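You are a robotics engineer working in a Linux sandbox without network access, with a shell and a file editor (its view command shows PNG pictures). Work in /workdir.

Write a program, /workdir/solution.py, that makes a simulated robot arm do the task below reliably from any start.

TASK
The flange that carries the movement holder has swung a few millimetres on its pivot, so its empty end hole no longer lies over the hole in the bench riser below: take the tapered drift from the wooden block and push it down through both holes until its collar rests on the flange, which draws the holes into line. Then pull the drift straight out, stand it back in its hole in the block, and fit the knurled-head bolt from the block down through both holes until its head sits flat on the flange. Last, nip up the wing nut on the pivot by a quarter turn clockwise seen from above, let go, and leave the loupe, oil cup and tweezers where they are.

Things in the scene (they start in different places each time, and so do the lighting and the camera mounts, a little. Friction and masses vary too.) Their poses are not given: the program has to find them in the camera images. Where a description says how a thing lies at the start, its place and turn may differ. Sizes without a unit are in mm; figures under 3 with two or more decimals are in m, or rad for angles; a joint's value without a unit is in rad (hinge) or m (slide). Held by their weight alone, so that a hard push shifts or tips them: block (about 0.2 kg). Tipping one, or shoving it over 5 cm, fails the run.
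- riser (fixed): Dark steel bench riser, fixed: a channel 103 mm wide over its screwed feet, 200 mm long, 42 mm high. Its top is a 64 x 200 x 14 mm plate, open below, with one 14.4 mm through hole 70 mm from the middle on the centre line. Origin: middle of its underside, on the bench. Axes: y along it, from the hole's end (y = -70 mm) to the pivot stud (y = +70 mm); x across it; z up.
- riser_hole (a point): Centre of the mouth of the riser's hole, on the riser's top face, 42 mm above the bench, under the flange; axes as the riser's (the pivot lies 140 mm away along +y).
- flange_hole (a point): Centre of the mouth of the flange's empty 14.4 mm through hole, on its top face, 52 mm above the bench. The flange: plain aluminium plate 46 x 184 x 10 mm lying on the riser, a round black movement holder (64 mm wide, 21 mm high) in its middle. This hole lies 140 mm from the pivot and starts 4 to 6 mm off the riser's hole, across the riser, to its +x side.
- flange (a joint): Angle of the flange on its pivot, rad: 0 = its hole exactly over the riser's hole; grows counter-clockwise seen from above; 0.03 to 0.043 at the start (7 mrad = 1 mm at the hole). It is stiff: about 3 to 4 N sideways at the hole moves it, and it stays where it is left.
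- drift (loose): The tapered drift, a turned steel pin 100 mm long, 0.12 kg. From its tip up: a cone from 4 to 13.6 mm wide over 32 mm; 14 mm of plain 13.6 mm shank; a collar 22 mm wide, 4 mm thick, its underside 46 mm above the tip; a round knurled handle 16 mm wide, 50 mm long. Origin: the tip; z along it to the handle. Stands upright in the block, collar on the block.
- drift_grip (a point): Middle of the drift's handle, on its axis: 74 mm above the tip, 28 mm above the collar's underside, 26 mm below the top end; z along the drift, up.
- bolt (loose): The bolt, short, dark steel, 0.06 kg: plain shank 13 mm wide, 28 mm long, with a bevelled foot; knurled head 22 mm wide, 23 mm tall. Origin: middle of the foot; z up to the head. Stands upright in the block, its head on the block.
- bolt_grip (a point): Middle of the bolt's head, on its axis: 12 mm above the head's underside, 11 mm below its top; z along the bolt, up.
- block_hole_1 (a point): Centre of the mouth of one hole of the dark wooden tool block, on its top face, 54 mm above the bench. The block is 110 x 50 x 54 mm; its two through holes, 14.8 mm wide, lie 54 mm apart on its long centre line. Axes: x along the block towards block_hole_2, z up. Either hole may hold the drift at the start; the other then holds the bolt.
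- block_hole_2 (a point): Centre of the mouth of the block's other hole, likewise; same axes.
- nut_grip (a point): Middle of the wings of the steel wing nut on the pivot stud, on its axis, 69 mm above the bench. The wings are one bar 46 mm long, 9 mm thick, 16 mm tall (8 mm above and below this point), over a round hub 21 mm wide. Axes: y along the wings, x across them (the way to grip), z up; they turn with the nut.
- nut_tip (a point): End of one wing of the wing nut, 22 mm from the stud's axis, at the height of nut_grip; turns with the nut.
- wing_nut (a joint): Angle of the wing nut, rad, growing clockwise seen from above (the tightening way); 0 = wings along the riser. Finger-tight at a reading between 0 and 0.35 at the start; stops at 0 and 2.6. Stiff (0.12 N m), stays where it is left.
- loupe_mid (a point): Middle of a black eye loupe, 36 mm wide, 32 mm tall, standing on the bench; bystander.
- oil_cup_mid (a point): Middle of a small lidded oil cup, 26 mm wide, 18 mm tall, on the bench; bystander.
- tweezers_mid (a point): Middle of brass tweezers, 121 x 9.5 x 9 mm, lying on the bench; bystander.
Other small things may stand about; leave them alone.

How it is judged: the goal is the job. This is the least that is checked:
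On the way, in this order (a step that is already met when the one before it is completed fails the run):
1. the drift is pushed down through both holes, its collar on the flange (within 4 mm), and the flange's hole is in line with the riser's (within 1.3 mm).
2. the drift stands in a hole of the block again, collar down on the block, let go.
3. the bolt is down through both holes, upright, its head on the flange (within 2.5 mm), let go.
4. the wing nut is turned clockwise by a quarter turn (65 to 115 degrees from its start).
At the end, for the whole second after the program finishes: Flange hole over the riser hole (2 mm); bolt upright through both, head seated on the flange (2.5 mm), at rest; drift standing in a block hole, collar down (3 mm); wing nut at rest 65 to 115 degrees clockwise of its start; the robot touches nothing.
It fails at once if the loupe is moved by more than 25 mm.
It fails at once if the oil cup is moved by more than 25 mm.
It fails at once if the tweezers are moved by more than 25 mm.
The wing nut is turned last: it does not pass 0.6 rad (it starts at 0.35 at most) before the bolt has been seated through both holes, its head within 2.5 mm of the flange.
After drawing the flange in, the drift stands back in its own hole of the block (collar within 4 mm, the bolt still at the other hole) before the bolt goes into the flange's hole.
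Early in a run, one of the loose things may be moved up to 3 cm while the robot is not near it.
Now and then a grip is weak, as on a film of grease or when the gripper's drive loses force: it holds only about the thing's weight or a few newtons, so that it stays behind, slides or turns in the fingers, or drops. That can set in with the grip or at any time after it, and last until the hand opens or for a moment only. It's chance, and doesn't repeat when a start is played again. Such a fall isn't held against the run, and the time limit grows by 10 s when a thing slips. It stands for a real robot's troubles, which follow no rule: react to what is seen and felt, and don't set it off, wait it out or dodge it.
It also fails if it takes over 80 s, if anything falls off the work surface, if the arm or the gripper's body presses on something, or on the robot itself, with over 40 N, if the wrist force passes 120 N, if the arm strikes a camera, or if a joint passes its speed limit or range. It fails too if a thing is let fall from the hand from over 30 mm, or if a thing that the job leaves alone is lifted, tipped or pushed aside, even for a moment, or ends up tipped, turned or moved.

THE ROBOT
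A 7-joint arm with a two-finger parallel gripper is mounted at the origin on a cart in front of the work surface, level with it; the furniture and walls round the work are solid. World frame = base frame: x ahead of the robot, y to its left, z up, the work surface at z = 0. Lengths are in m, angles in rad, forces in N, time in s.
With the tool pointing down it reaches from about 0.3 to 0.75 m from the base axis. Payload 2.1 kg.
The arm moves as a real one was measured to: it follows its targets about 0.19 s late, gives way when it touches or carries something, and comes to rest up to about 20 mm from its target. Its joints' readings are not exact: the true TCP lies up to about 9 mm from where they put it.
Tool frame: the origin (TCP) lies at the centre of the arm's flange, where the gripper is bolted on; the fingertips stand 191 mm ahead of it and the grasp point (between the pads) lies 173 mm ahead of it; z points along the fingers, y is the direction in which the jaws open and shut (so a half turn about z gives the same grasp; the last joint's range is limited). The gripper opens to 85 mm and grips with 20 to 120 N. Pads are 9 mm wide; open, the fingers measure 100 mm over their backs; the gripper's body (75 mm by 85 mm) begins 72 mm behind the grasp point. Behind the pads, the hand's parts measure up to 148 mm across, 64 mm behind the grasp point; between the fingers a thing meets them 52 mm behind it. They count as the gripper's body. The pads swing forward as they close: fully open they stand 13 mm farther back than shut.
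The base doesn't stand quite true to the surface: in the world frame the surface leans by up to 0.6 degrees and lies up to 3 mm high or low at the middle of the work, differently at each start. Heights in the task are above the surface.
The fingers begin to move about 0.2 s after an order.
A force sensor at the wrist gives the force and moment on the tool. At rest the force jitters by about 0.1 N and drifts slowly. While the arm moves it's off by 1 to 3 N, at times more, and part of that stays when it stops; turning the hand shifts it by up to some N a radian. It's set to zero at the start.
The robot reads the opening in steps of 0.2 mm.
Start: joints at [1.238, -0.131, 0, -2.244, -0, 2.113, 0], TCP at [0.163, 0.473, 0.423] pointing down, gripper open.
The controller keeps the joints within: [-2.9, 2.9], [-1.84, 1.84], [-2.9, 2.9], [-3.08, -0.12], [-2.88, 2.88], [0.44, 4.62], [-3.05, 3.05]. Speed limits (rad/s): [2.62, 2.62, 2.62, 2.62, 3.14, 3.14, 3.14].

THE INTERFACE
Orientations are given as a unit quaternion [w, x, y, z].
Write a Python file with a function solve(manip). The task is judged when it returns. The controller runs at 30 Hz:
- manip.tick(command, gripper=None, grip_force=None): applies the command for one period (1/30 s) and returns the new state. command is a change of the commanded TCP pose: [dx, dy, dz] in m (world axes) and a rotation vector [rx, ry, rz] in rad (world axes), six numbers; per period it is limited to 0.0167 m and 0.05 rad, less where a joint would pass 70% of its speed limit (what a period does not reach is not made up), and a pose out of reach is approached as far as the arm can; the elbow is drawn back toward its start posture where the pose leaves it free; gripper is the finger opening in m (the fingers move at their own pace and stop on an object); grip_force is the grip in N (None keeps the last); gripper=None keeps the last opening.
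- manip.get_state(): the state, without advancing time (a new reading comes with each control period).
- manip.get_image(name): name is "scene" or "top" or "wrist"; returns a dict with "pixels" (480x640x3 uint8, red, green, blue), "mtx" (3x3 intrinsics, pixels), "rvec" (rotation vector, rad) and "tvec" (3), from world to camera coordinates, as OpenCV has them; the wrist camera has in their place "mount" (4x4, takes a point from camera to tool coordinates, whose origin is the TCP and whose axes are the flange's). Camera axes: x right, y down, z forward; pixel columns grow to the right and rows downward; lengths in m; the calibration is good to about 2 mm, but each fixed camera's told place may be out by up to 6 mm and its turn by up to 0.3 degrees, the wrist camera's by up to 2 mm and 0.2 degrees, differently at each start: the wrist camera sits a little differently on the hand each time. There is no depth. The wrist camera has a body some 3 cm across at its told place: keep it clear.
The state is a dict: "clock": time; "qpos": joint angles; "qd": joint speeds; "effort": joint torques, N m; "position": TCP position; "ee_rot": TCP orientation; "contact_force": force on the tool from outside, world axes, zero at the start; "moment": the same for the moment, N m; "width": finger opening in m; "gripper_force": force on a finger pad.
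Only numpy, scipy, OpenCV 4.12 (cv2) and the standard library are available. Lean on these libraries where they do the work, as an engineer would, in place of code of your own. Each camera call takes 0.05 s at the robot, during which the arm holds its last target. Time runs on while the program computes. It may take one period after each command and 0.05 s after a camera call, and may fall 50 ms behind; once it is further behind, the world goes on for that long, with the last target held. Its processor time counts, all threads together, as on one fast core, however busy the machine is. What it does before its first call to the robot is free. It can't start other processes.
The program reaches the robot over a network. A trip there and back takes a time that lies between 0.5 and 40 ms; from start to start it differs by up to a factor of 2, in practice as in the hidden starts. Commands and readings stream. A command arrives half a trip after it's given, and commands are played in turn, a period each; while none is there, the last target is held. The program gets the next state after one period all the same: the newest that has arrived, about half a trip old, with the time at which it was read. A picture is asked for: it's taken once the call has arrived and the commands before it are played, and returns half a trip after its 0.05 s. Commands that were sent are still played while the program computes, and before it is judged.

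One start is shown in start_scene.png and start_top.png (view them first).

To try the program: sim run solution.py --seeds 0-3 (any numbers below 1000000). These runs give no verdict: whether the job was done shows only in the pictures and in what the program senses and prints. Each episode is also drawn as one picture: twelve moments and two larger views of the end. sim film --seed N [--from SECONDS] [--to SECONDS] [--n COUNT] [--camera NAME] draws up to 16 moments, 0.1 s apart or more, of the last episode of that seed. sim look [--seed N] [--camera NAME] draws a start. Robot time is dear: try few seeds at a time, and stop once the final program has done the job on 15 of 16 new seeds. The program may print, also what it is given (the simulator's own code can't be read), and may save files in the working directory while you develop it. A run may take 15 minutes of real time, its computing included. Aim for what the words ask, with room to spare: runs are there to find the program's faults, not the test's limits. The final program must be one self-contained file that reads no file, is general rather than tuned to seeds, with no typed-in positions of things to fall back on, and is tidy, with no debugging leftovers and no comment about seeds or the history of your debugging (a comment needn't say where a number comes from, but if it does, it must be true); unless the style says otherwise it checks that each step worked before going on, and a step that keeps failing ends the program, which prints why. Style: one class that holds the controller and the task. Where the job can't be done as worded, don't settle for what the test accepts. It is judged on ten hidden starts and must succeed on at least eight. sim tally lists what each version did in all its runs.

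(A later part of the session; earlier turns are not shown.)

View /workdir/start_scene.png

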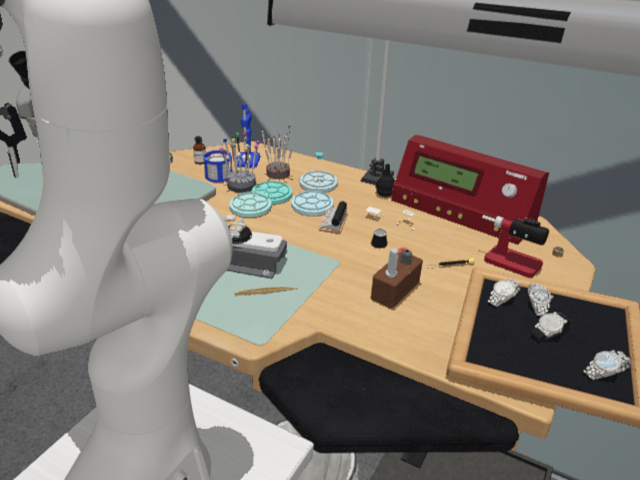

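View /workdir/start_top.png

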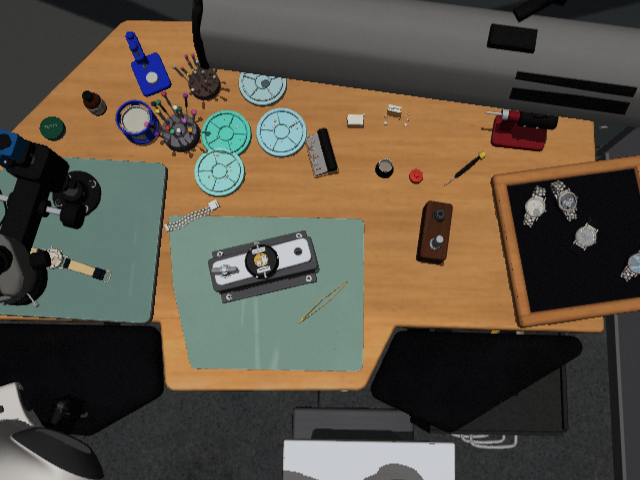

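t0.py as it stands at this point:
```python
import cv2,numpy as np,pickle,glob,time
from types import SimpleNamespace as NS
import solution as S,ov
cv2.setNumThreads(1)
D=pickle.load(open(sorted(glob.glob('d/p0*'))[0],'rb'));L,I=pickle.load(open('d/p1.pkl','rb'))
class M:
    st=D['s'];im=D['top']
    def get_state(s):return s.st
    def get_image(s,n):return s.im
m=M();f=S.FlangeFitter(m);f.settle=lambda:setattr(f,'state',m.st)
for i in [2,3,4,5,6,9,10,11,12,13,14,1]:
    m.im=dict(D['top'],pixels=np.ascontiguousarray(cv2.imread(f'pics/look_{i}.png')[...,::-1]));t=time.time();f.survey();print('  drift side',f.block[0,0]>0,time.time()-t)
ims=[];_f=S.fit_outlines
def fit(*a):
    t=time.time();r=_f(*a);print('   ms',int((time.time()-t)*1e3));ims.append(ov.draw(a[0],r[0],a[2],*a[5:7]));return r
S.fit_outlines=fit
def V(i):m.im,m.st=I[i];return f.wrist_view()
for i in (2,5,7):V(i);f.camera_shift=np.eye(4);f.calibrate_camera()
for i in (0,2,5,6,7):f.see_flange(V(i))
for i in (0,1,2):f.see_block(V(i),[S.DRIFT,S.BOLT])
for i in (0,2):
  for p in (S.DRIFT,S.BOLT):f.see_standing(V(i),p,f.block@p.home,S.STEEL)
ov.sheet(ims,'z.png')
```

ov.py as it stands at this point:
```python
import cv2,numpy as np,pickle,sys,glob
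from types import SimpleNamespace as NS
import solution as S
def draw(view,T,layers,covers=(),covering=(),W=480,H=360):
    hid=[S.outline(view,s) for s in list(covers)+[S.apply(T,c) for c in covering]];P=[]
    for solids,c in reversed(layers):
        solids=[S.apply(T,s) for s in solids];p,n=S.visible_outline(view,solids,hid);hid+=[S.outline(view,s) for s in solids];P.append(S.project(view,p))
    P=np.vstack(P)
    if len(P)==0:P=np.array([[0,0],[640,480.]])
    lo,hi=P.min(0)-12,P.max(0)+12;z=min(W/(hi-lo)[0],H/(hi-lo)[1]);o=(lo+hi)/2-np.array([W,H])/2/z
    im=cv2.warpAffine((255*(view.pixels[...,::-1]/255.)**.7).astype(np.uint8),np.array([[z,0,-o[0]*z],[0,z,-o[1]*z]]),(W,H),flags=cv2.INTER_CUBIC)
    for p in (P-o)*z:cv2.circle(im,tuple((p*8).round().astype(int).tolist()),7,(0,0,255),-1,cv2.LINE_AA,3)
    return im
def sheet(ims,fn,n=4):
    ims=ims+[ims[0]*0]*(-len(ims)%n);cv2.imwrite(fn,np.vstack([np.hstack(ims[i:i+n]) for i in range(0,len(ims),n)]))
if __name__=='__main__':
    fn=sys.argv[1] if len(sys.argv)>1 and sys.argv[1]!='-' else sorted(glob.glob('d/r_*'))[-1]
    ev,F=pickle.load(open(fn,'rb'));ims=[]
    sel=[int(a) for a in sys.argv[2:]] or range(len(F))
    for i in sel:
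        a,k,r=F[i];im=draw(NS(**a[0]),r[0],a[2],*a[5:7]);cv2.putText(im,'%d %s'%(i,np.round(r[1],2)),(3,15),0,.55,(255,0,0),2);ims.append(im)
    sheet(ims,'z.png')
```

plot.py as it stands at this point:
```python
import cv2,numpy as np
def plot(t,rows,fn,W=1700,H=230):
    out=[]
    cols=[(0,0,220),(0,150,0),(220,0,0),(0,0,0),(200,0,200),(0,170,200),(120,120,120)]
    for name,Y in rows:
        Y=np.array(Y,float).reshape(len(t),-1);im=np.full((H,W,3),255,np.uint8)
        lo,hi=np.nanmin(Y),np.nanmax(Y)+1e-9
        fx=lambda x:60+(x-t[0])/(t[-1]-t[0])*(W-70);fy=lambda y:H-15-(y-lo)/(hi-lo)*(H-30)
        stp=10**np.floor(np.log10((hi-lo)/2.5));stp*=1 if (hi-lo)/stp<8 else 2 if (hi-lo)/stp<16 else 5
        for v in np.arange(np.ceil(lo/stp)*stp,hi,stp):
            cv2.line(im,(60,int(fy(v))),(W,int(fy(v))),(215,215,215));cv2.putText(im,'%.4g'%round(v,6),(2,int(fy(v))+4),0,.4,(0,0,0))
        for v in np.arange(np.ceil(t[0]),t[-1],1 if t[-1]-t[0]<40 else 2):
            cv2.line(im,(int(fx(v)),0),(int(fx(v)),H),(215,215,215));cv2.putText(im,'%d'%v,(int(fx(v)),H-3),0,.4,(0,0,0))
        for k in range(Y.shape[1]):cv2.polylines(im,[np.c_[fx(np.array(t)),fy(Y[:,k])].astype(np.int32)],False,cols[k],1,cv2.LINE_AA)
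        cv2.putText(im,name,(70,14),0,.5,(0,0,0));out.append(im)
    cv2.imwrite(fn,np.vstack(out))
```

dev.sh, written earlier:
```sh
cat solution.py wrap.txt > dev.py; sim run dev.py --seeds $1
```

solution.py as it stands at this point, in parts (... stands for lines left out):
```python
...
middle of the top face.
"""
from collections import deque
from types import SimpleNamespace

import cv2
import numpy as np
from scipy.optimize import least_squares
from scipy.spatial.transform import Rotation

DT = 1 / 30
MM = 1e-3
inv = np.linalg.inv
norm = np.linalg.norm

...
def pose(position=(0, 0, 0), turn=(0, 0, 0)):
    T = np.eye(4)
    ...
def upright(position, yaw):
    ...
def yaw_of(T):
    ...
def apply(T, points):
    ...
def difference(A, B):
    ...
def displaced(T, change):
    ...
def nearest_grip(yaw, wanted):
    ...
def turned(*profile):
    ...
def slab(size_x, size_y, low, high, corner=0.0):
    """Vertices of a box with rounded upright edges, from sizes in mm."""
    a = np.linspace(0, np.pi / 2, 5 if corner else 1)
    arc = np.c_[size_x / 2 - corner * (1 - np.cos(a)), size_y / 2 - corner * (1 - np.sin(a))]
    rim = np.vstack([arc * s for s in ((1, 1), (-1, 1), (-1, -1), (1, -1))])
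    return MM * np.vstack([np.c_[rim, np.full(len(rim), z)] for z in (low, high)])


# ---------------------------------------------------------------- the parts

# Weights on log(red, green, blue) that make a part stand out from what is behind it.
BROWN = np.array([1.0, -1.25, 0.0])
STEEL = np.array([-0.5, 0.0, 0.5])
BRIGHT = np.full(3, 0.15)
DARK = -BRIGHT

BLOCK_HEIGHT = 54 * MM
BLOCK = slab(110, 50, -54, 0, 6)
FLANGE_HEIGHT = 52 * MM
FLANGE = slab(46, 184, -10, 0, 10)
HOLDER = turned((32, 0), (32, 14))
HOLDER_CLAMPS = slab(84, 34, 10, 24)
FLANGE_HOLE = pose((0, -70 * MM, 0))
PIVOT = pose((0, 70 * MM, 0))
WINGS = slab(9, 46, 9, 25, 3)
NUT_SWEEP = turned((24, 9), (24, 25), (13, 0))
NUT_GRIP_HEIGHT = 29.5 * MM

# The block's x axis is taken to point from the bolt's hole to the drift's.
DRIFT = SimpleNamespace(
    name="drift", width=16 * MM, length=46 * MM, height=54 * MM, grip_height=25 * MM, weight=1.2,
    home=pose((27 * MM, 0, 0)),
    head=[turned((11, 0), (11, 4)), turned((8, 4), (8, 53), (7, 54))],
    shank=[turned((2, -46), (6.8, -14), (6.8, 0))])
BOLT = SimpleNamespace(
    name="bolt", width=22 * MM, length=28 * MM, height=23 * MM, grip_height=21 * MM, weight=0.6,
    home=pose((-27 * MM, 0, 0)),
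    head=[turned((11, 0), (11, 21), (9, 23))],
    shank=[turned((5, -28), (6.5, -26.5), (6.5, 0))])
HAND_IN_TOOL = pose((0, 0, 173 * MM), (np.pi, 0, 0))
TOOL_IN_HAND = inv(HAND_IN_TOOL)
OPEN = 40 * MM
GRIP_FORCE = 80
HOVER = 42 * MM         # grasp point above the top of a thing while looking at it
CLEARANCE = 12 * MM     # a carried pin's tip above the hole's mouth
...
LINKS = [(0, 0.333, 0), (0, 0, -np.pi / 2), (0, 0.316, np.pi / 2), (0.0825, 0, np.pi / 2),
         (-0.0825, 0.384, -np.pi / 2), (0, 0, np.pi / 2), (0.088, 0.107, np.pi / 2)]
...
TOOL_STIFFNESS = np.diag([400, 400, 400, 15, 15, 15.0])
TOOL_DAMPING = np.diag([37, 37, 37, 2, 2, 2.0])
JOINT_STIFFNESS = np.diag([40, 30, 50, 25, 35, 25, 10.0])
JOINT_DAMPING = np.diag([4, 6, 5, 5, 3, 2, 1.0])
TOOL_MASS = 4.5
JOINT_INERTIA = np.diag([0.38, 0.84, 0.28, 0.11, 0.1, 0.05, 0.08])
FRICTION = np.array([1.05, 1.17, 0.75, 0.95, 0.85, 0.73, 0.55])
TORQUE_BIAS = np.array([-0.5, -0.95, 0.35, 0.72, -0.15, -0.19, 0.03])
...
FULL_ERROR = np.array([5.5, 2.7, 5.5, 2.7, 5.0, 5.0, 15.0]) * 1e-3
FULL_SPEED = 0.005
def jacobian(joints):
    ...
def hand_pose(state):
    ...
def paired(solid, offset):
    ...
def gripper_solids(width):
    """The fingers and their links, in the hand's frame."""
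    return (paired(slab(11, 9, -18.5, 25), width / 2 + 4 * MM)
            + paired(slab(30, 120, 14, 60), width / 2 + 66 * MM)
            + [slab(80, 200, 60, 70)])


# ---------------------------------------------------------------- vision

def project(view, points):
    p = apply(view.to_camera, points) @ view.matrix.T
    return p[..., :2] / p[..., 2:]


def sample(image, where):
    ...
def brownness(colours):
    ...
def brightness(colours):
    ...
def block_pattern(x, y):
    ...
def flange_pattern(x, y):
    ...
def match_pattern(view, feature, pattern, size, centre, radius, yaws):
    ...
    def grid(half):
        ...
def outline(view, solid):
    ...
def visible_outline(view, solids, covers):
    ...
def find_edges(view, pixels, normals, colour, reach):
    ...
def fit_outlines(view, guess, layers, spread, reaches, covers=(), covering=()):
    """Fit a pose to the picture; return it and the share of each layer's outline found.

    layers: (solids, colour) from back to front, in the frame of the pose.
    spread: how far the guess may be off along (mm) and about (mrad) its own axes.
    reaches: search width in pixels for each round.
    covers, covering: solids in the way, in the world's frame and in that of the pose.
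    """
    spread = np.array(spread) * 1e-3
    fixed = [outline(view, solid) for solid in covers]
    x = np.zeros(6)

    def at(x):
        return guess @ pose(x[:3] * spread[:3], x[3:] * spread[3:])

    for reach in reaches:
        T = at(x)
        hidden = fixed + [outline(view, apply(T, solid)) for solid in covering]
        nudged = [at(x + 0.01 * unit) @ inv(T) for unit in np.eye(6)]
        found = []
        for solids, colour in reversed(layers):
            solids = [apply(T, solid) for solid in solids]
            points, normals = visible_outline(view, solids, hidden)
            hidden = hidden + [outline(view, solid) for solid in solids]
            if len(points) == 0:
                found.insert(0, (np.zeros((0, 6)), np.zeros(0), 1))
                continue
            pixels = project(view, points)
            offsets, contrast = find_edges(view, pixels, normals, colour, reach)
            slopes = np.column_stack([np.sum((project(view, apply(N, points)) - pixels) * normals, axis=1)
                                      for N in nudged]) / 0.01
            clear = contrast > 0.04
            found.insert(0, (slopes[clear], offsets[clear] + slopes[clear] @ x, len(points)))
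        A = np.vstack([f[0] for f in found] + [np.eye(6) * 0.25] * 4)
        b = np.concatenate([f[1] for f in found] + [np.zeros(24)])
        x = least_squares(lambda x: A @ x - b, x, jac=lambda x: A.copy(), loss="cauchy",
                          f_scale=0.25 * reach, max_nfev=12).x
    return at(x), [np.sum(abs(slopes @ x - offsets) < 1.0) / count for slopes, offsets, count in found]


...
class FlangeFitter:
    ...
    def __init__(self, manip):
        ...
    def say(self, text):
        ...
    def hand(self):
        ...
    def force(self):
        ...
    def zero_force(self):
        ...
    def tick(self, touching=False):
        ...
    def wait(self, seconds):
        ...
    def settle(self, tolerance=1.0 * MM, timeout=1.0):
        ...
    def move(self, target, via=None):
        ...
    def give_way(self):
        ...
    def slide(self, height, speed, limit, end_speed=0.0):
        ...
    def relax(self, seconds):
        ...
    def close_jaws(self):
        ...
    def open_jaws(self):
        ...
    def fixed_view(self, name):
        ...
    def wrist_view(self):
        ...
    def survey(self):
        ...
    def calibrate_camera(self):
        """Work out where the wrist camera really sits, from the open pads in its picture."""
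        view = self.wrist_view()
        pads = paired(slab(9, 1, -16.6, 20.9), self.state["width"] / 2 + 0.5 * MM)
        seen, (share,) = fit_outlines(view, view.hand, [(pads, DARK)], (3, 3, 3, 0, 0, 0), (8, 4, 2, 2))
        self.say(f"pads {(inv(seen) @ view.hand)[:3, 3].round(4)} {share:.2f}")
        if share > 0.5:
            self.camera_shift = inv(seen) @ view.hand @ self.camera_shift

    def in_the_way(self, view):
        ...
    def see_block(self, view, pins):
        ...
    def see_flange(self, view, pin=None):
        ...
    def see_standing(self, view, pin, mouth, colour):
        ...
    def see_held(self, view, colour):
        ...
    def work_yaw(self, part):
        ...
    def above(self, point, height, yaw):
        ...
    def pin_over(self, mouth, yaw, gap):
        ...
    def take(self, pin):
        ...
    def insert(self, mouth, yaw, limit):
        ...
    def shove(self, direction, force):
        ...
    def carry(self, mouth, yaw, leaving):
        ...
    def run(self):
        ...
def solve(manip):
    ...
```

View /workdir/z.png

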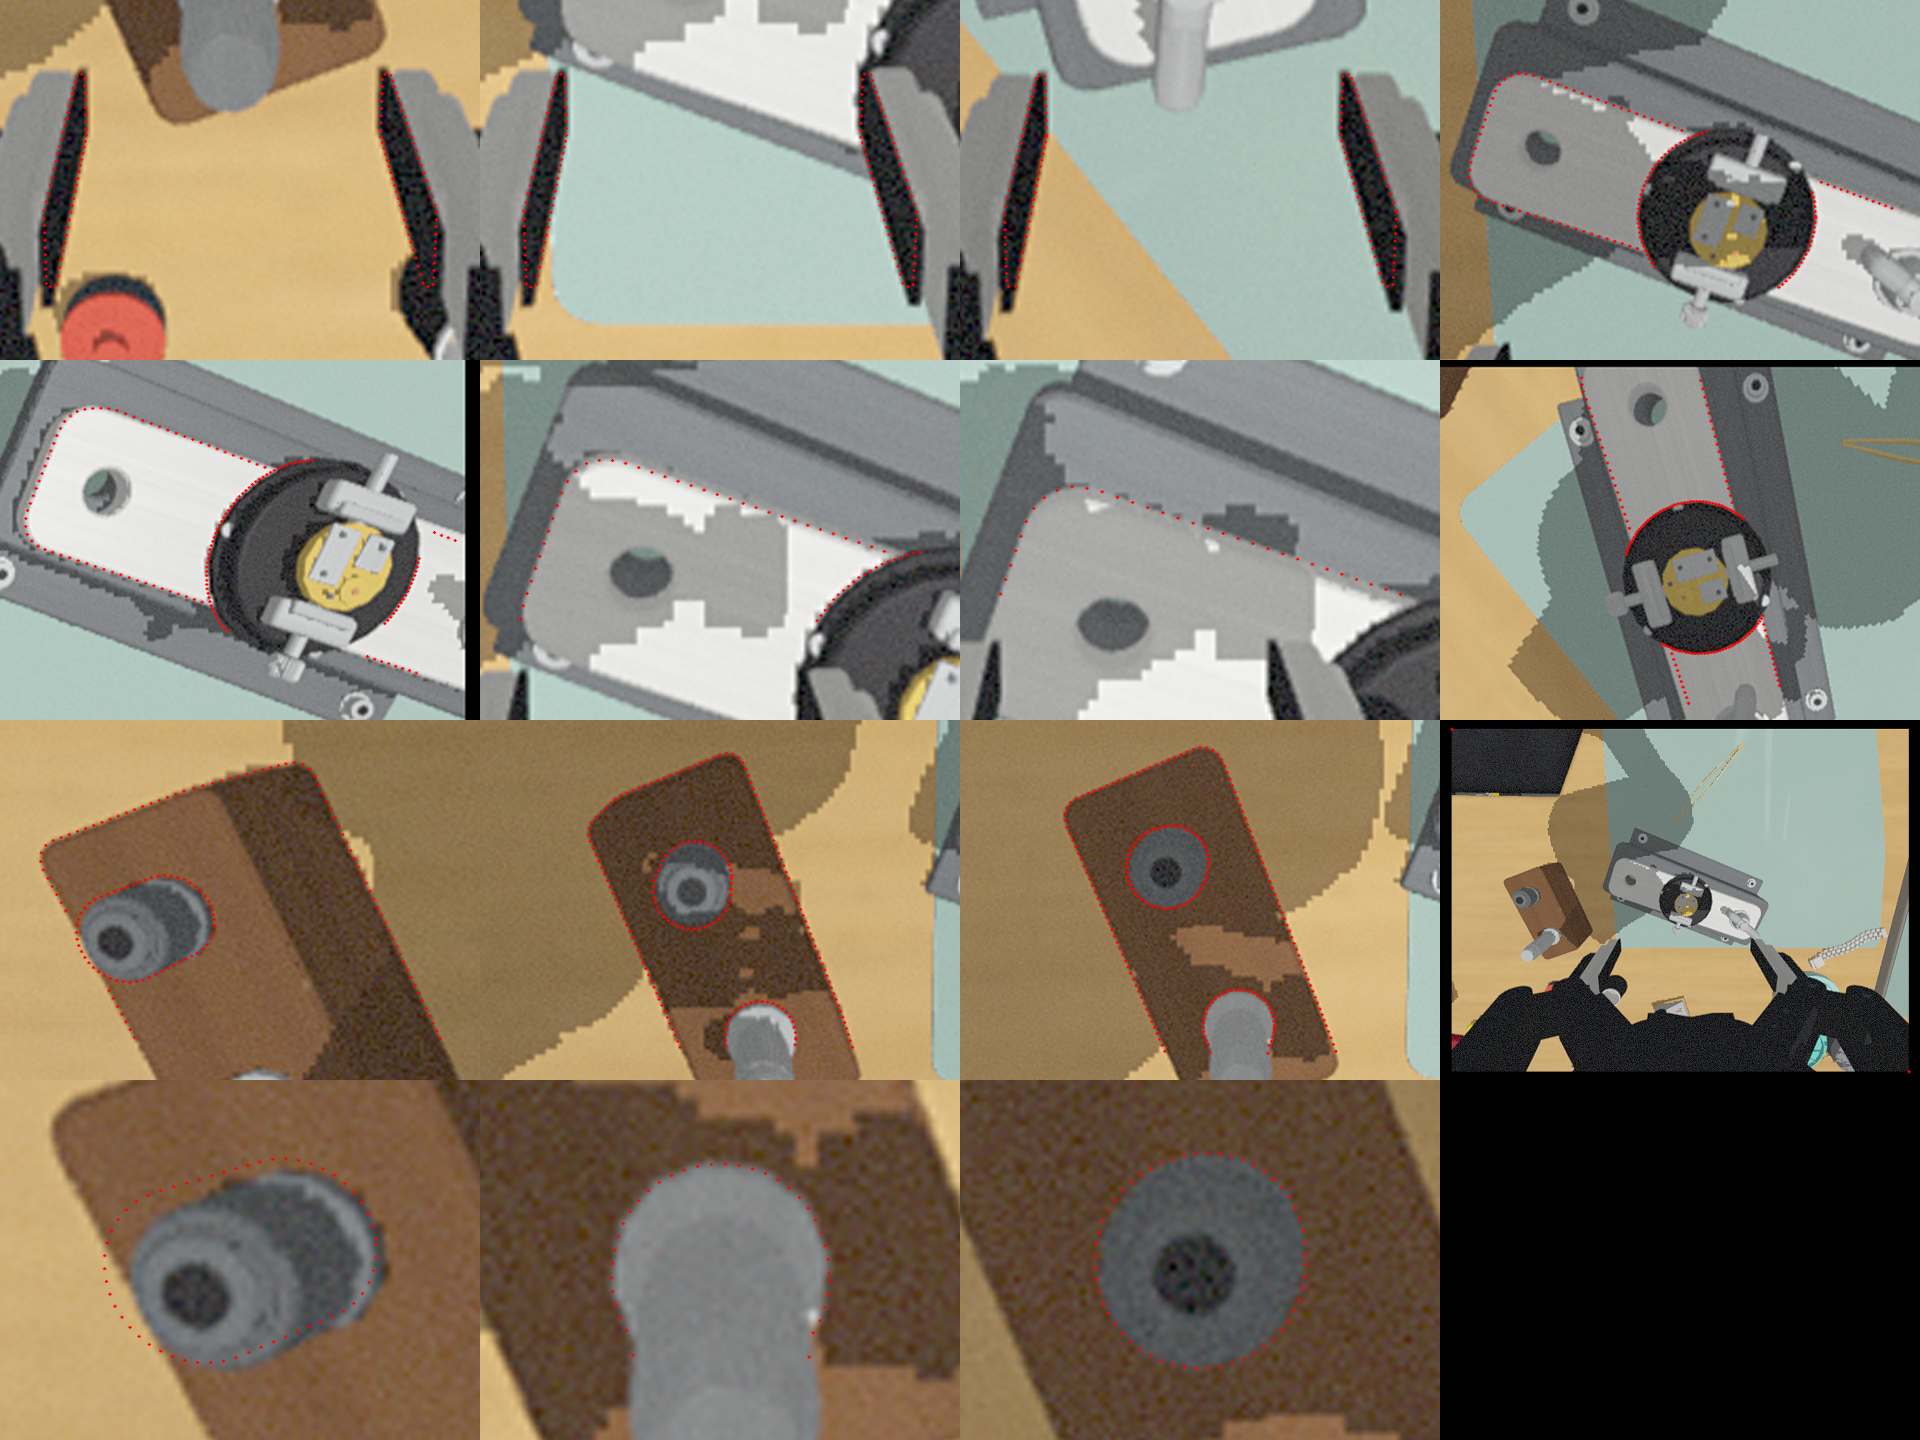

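```bash
cd /workdir; python3 - <<'E'
s=open('solution.py').read()
a=s.index('        A = np.vstack([f[0] for f in found]');b=s.index('    return at(x), [np.sum')
s=s[:a]+'''        A, b = np.vstack([f[0] for f in found]), np.concatenate([f[1] for f in found])
        for scale in np.geomspace(reach, 0.25 * reach, 8):
            weighted = A.T / (1 + ((A @ x - b) / scale) ** 2)
            x = np.linalg.solve(weighted @ A + np.eye(6), weighted @ b)
'''+s[b:]
s=s.replace("from scipy.optimize import least_squares\n","")
open('solution.py','w').write(s)
E
cat > t1.py <<'E'
import cv2,numpy as np,pickle,glob,time
from types import SimpleNamespace as NS
import solution as S,ov
from scipy.optimize import least_squares
np.set_printoptions(precision=2,suppress=True)
L,I=pickle.load(open('d/p1.pkl','rb'))
def view(i):
    im,st=I[i];return NS(pixels=im['pixels'],matrix=im['mtx'],to_camera=S.inv(S.TOOL_IN_HAND@im['mount'])),st['width']*1e3
ids=[1,3,5,7];print([view(i)[1] for i in ids])
def pads(x,w):
    back={85:x[7],16:-.2,40:1.4}[int(round(w))]
    return [p-x[:3]*1e-3 for p in S.paired(S.slab(x[3],x[4],-18+back,-18+back+x[5]),(w/2+x[6]+x[4]/2)*1e-3)]
x=np.array([0,-1.2,0,9,1.3,38,-.3,13])
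for it,reach in enumerate([5,4,3,2,2,2,2]):
    obs=[]
    for i in ids:
        v,w=view(i);P=pads(x,w)
        for k in range(2):
            p,n=S.visible_outline(v,[P[k]],[]);px=S.project(v,p);o,c=S.find_edges(v,px,n,S.DARK,reach)
            lo,hi=P[k].min(0),P[k].max(0);g=c>.08
            obs.append((v,w,k,((p-lo)/(hi-lo))[g],n[g],(px+o[:,None]*n)[g]))
    def res(x):
        r=[]
        for v,w,k,u,n,t in obs:
            P=pads(x,w)[k];lo,hi=P.min(0),P.max(0);r.append(((S.project(v,lo+u*(hi-lo))-t)*n).sum(1))
        return np.concatenate(r)
    s=least_squares(res,x,loss='cauchy',f_scale=.4);x=s.x;print(x,np.median(abs(s.fun)))
ims=[ov.draw(view(i)[0],np.eye(4),[(pads(x,view(i)[1]),0)],W=640,H=480) for i in ids]
def gs(width):
    return (S.paired(S.slab(10,9,-18.5,5),width/2+.004)+S.paired(S.slab(16,10,2,30),width/2+.006)+S.paired(S.slab(28,120,21,50),width/2+.066)+[S.slab(80,200,64,70)])
for i in (3,5):
    v,w=view(i);ims.append(ov.draw(v,np.eye(4),[([g-x[:3]*1e-3 for g in gs(w*1e-3)],0)],W=640,H=480))
ov.sheet(ims,'z.png',3)
E
python3 t1.py
```

View /workdir/z.png

```text
[85.466, 16.006000000000004, 40.015, 40.015]
[ 0.63 -1.28 -1.23  8.72  1.28 40.71  0.09 12.98] 0.08090233048053971
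[ 0.68 -1.29 -1.08  8.78  1.26 44.59  0.09 13.31] 0.06856437735720994
[ 0.69 -1.29 -1.15  8.8   1.25 44.68  0.09 13.2 ] 0.07150029844848911
[ 0.69 -1.29 -1.16  8.8   1.25 44.7   0.09 13.18] 0.07054886298512966
[ 0.69 -1.29 -1.16  8.8   1.25 44.69  0.09 13.18] 0.07014349919394572
[ 0.69 -1.29 -1.16  8.8   1.25 44.69  0.09 13.18] 0.06954216623018092
[ 0.69 -1.29 -1.16  8.8   1.25 44.69  0.09 13.18] 0.06926132206762114
```

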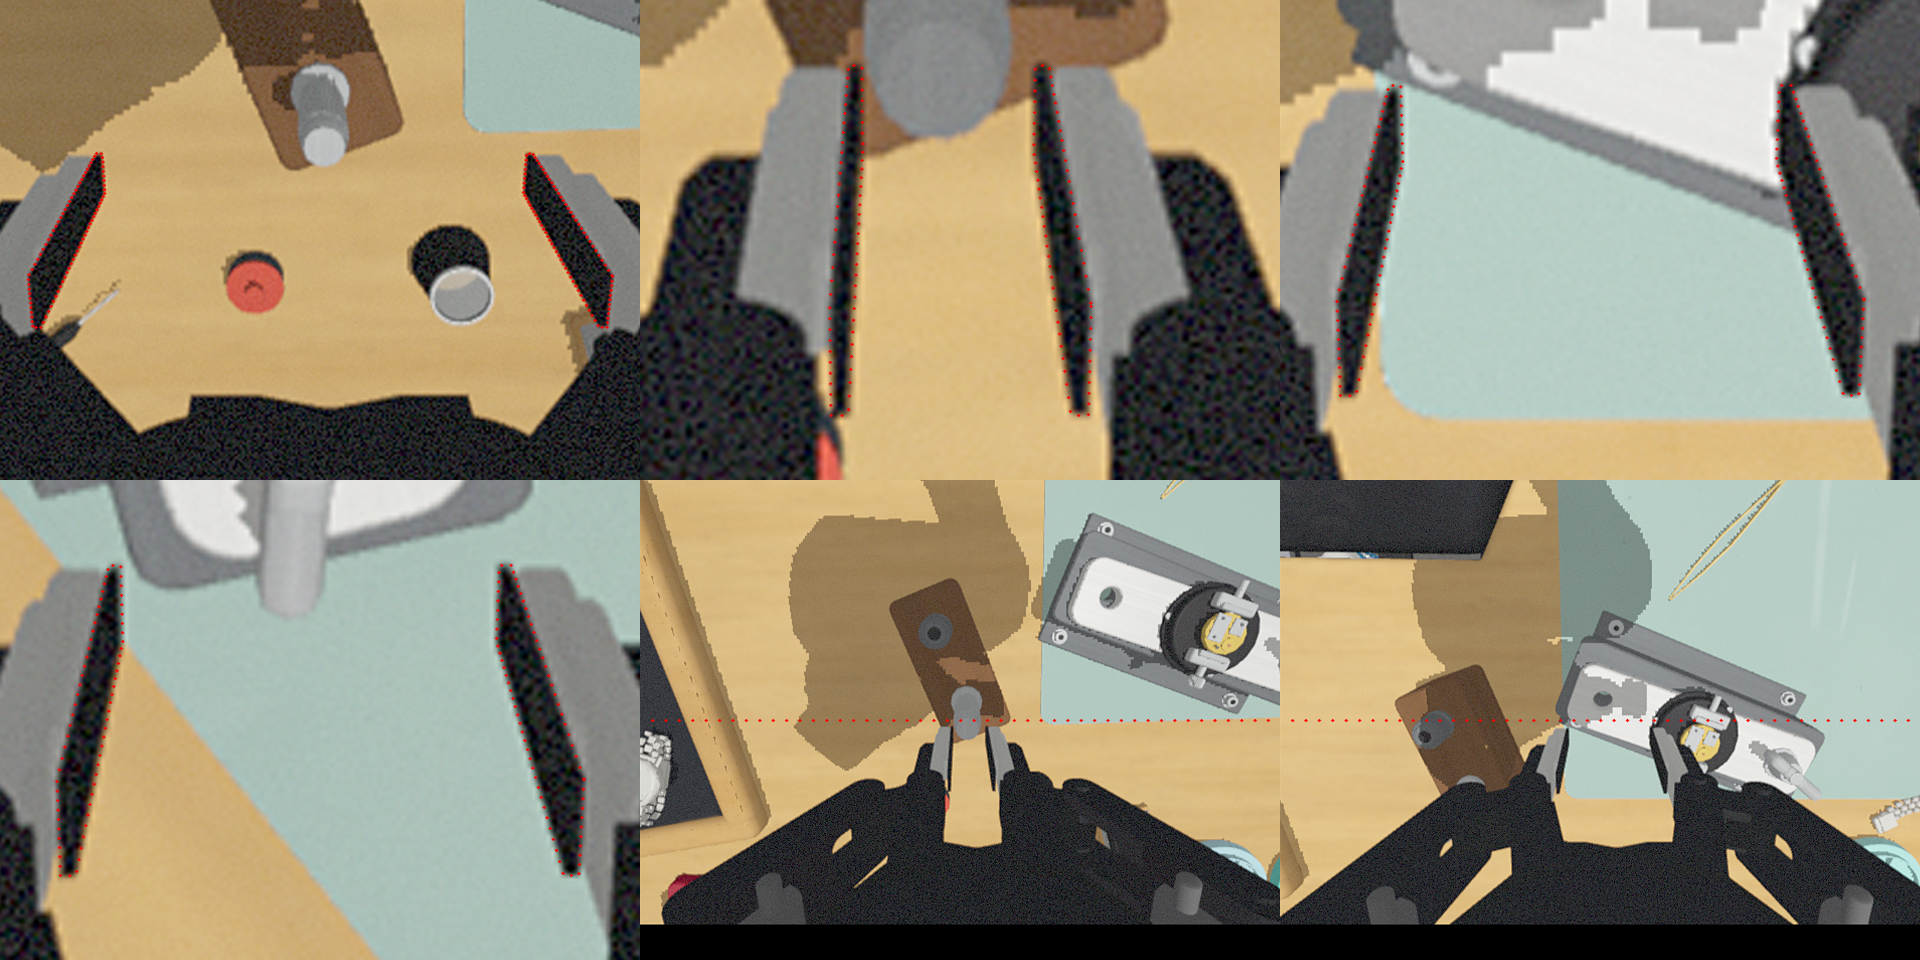

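```bash
cd /workdir; python3 - <<'E'
s=open('solution.py').read()
a=s.index('    return (paired(slab(11, 9');b=s.index('# ---------------------------------------------------------------- vision')
s=s[:a]+'''    return (paired(slab(10, 9, -18.5, 25), width / 2 + 4 * MM)
            + paired(slab(20, 10, -6, 30), width / 2 + 10 * MM)
            + paired(slab(28, 120, 22, 70), width / 2 + 66 * MM)
            + [slab(30, 200, 70, 110)])


'''+s[b:]
s=s.replace('paired(slab(9, 1, -16.6, 20.9), self.state["width"] / 2 + 0.5 * MM)','paired(slab(8.8, 1.25, -16.6, 28.1), self.state["width"] / 2 + 0.7 * MM)')
s=s.replace("turned((11, 0), (11, 21), (9, 23))","turned((11, 0), (10.8, 18), (7, 23))")
open('solution.py','w').write(s)
E
OMP_NUM_THREADS=1 python3 t0.py | tail -30|grep -v ms; sh dev.sh 0; python3 ov.py
cat > tr.py <<'E'
import pickle,numpy as np,sys,glob
from plot import plot
import solution as S
fn=sys.argv[1] if len(sys.argv)>1 and sys.argv[1]!='-' else sorted(glob.glob('d/r_*'))[-1]
ev,F=pickle.load(open(fn,'rb'));T=[e for e in ev if e[0]=='tick']
t=np.array([e[1]['clock'] for e in T]);H=[S.hand_pose(e[1]) for e in T];G=[e[2] for e in T]
E=np.array([S.difference(H[i],G[max(0,i-3)]) for i in range(len(T))]);Fz=np.array([e[1]['contact_force']-e[3] for e in T])
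k=(t>float(sys.argv[2]))&(t<float(sys.argv[3])) if len(sys.argv)>2 else t>0
plot(t[k],[('z',np.array([[h[2,3],g[2,3]] for h,g in zip(H,G)])[k].clip(0,.17)*1e3),('err',np.clip(E[k,:3]*1e3,-4,4)),('rot',np.clip(E[k,3:]*1e3,-20,20)),('F',Fz[k].clip(-20,20)),('w,gf',np.array([[e[1]['width']*1e3,e[1]['gripper_force']] for e in T])[k])],'y.png',W=1900)
E
python3 tr.py
```

View /workdir/z.png

View /workdir/y.png

```text
  drift side False 0.17682409286499023
  0.0 s  top [0.539 0.144 0.052] -0.20 score 0.82
  0.0 s  top [ 0.569 -0.027  0.054] 0.41 score 0.79
  drift side False 0.17333579063415527
  0.0 s  top [0.524 0.135 0.052] -0.20 score 0.95
  0.0 s  top [ 0.551 -0.081  0.054] 0.00 score 0.69
  drift side False 0.17648053169250488
  0.0 s  top [0.491 0.114 0.052] -0.35 score 1.00
  0.0 s  top [ 0.506 -0.06   0.054] 0.35 score 0.81
  drift side True 0.18665266036987305
  8.0 s  pads [ 0.0007 -0.0013 -0.0014] 0.94
 24.8 s  pads [ 0.0008 -0.0013 -0.0012] 0.98
 29.2 s  pads [ 0.0007 -0.0013 -0.0013] 1.00
  3.6 s  flange hole [0.4727 0.0415 0.053 ] -0.333 [0.002 0.007] [0.92 0.42]
  8.0 s  flange hole [0.466  0.0499 0.0394] -0.348 [0.001 0.01 ] [0.56 0.35]
 24.8 s  flange hole [0.4602 0.0521 0.0336] -0.365 [-0.001  0.   ] [0.54 0.11]
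 24.8 s  flange hole [0.4728 0.0434 0.049 ] -0.326 [0.004 0.001] [0.79 0.41]
 26.7 s  flange hole [0.4692 0.0448 0.0568] -0.334 [0.003 0.001] [0.91 1.  ]
 29.2 s  flange hole [0.4738 0.0434 0.0464] -0.308 [-0.003  0.006] [0.28 0.99]
 29.2 s  flange hole [0.4738 0.0434 0.0464] -0.308 [-0.003  0.006] [0.3  0.99]
seed 0: ran (12.37 s)
  peaks (forces smoothed over 0.04 s; joint_speed as a share of its limit): {'wrist_N': 2.65, 'joint_speed': 0.5}
  printed:
      0.0 s  top [0.491 0.114 0.052] -0.35 score 1.00
      0.0 s  top [ 0.506 -0.06   0.054] 0.35 score 0.81
      3.0 s  pads [ 0.0007 -0.0013 -0.0013] 1.00
      3.4 s  flange hole [0.4734 0.0424 0.0487] -0.327 [-0.001  0.005] [0.79 0.44]
      4.9 s  block [ 0.5105 -0.0653  0.0578] 0.369 [-0.016  0.002] [0.99 0.8  1.  ]
      4.9 s  drift standing [ 0.0004  0.     -0.0001] 0.92
      7.2 s  gripped 0.0137 78.3
      8.9 s  drift held [ 0.0007  0.0002 -0.0258] [-0.012  0.003] was [-0.0002 -0.     -0.0251] 0.80
     11.1 s  flange hole [0.475  0.0455 0.04  ] -0.323 [-0.001  0.004] [0.51 0.79]
     11.1 s  flange hole [0.475  0.0455 0.04  ] -0.323 [-0.001  0.004] [0.51 0.79]
     11.1 s  Stopped: the flange is not to be seen
    d/r_2197085.pkl
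seed 0 drawn, picture: /workdir/pics/film_5_0.png
1 run
Traceback (most recent call last):
  File "/workdir/t0.py", line 19, in <module>
    for i in (0,2,5,6,7):f.see_flange(V(i))
                         ~~~~~~~~~~~~^^^^^^
  File "/workdir/solution.py", line 526, in see_flange
    raise RuntimeError("the flange is not to be seen")
RuntimeError: the flange is not to be seen
```

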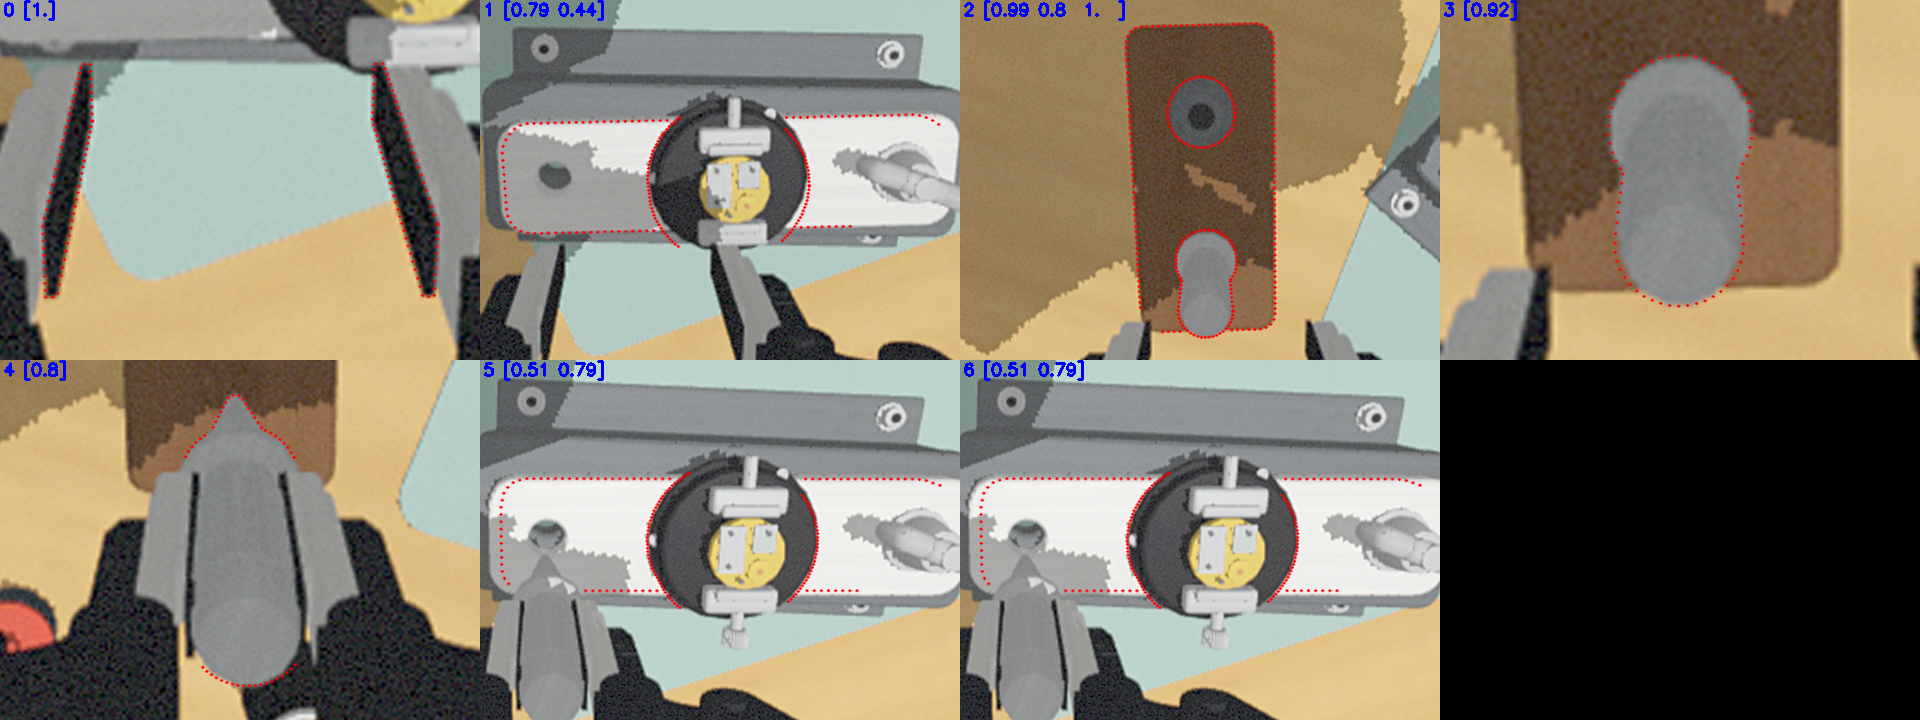

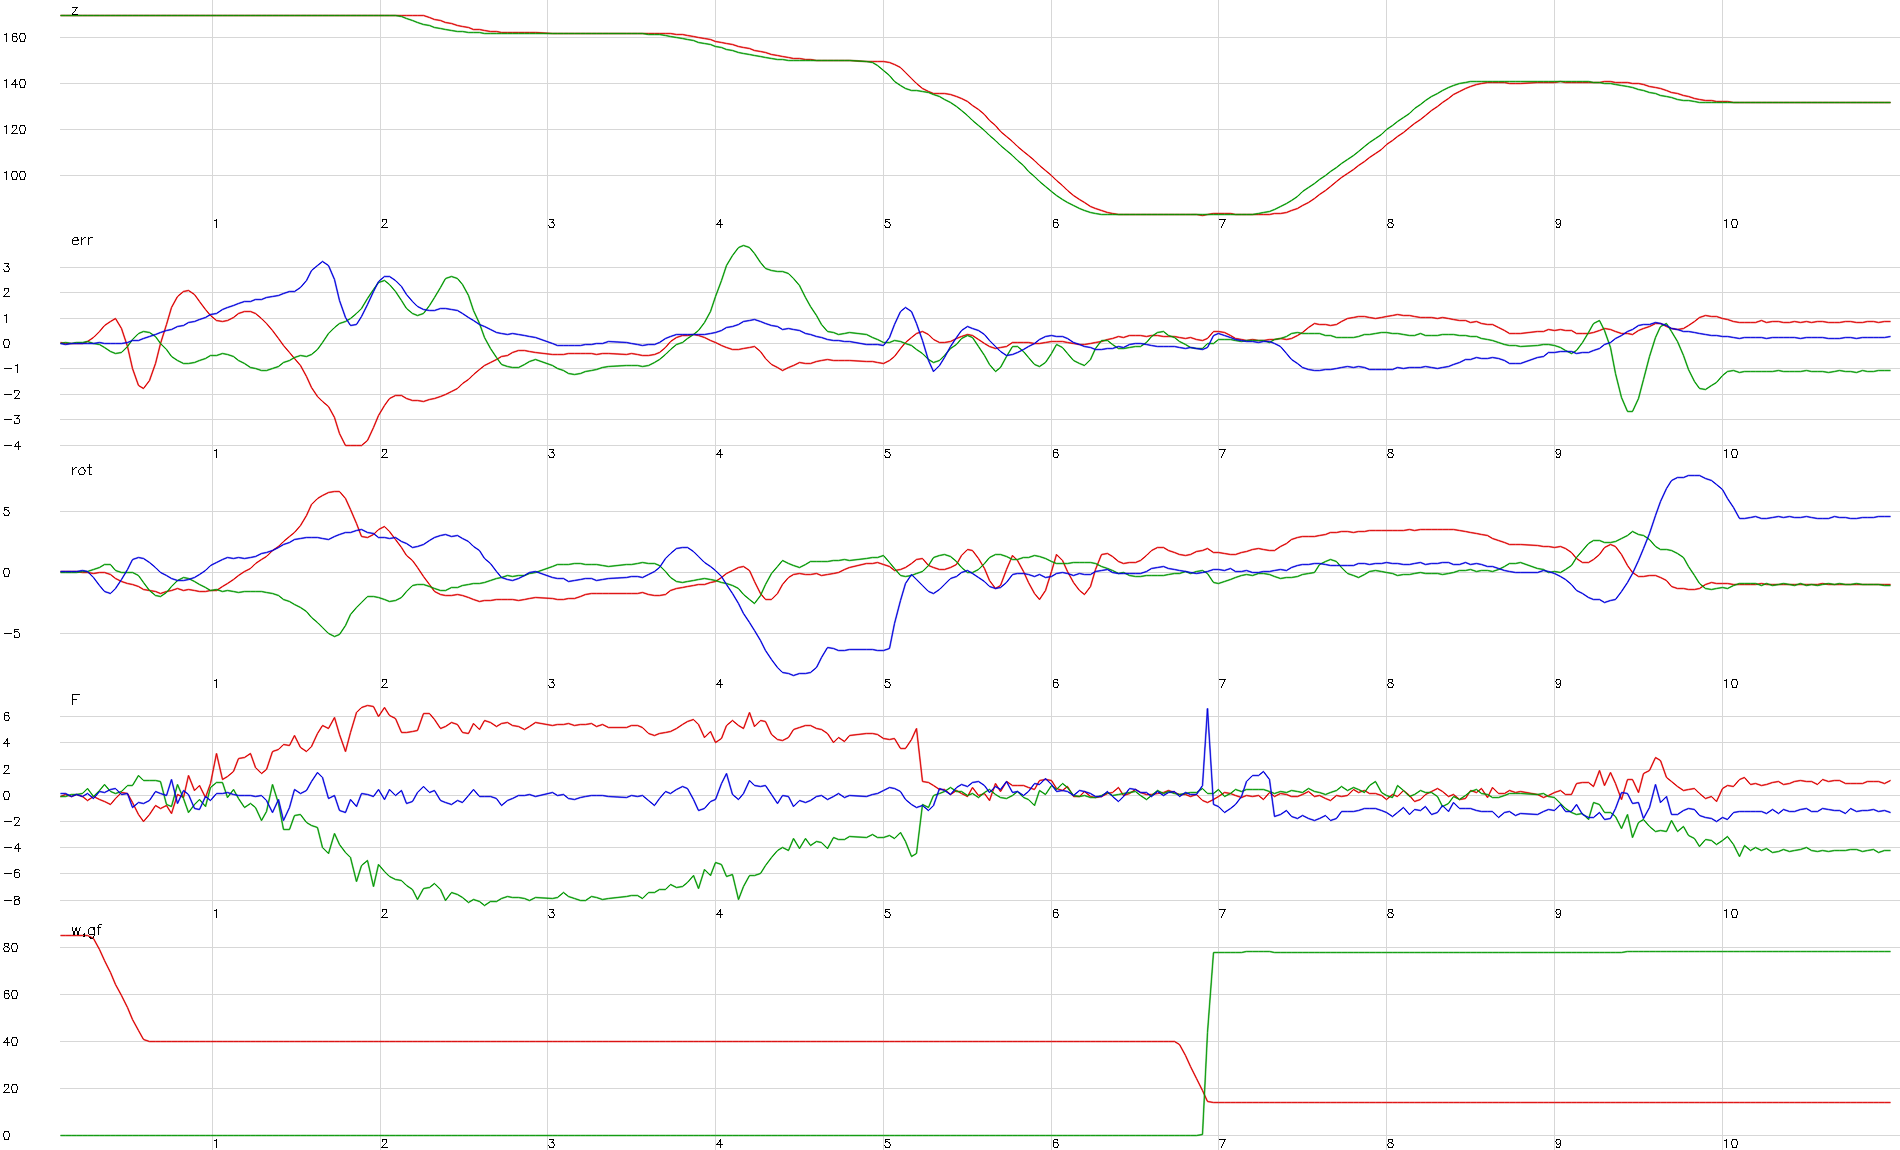

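```bash
cd /workdir; cat > t2.py <<'E'
import cv2,numpy as np,pickle,glob,time
from types import SimpleNamespace as NS
import solution as S,ov
np.set_printoptions(precision=4,suppress=True,linewidth=150)
ev,F=pickle.load(open('d/r_2197085.pkl','rb'));L,I=pickle.load(open('d/p1.pkl','rb'))
V=[NS(**F[1][0][0]),NS(**F[5][0][0])];V[1].covers=F[5][0][5]
sh=S.pose([.0007,-.0013,-.0013])
for i in (0,1,2,5,7):
    im,st=I[i];h=S.hand_pose(st);V.append(NS(pixels=im['pixels'],matrix=im['mtx'],to_camera=S.inv(h@sh@S.TOOL_IN_HAND@im['mount']),covers=[S.apply(h,s) for s in S.gripper_solids(st['width'])]))
G=S.upright([.4935,.110,.056],-.325);ims=[]
for v in V:
    T,s=S.fit_outlines(v,G,[([S.FLANGE],S.BRIGHT)],(10,10,5,8,8,50),(6,4,2,2,2),v.covers,[S.turned((34,0),(34,22)),S.apply(S.PIVOT,S.NUT_SWEEP)])
    print((T@S.FLANGE_HOLE)[:3,3],S.yaw_of(T),T[:2,2],s);ims.append(ov.draw(v,T,[([S.FLANGE],0)],v.covers,W=640,H=400))
    best=[]
    for r in np.arange(30,34,.25):
      for h in np.arange(4,22,1.):
        p,n=S.visible_outline(v,[S.apply(T,S.turned((r,0),(r,h)))],[S.outline(v,c) for c in v.covers+[S.apply(T,S.HOLDER_CLAMPS)]]);o,c=S.find_edges(v,S.project(v,p),n,S.DARK,3)
        best.append((np.mean(np.minimum(abs(o),1)),r,h))
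    print('  holder',np.array(sorted(best)[:3]).ravel())
ov.sheet(ims,'z.png',3)
E
python3 t2.py
```

View /workdir/z.png

```text
[0.4729 0.0402 0.048 ] -0.32563503436443253 [ 0.0004 -0.0013] [np.float64(0.9294117647058824)]
  holder [ 0.7375 30.      5.      0.7464 30.      4.      0.7484 30.     10.    ]
[0.4719 0.0421 0.0493] -0.32290144759982686 [ 0.0002 -0.0009] [np.float64(0.9692307692307692)]
  holder [ 0.675  30.      4.      0.6778 30.      5.      0.7141 30.      6.    ]
[0.4725 0.0407 0.0525] -0.3320307647929976 [ 0.0004 -0.    ] [np.float64(0.9529411764705882)]
  holder [ 0.6819 30.25    4.      0.7049 30.5     4.      0.7214 30.25    5.    ]
[0.4673 0.0437 0.0553] -0.3268775810322278 [ 0.0003 -0.    ] [np.float64(1.0)]
  holder [ 0.5367 33.75    7.      0.5631 33.75    4.      0.5846 33.75    6.    ]
[0.4671 0.0445 0.0553] -0.32686092536419403 [-0.0003  0.0004] [np.float64(0.953125)]
  holder [ 0.4173 30.25    6.      0.4436 30.5     4.      0.4462 30.5     5.    ]
[0.4726 0.0425 0.0487] -0.324112945624276 [ 0.0001 -0.0013] [np.float64(0.9342105263157895)]
  holder [ 0.6014 30.      4.      0.6122 30.      9.      0.6154 30.      5.    ]
[0.4724 0.0444 0.059 ] -0.3256280851014146 [-0.0005 -0.001 ] [np.float64(1.0)]
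  holder [ 0.6349 32.      4.      0.6462 32.      5.      0.6482 30.75    5.    ]
```

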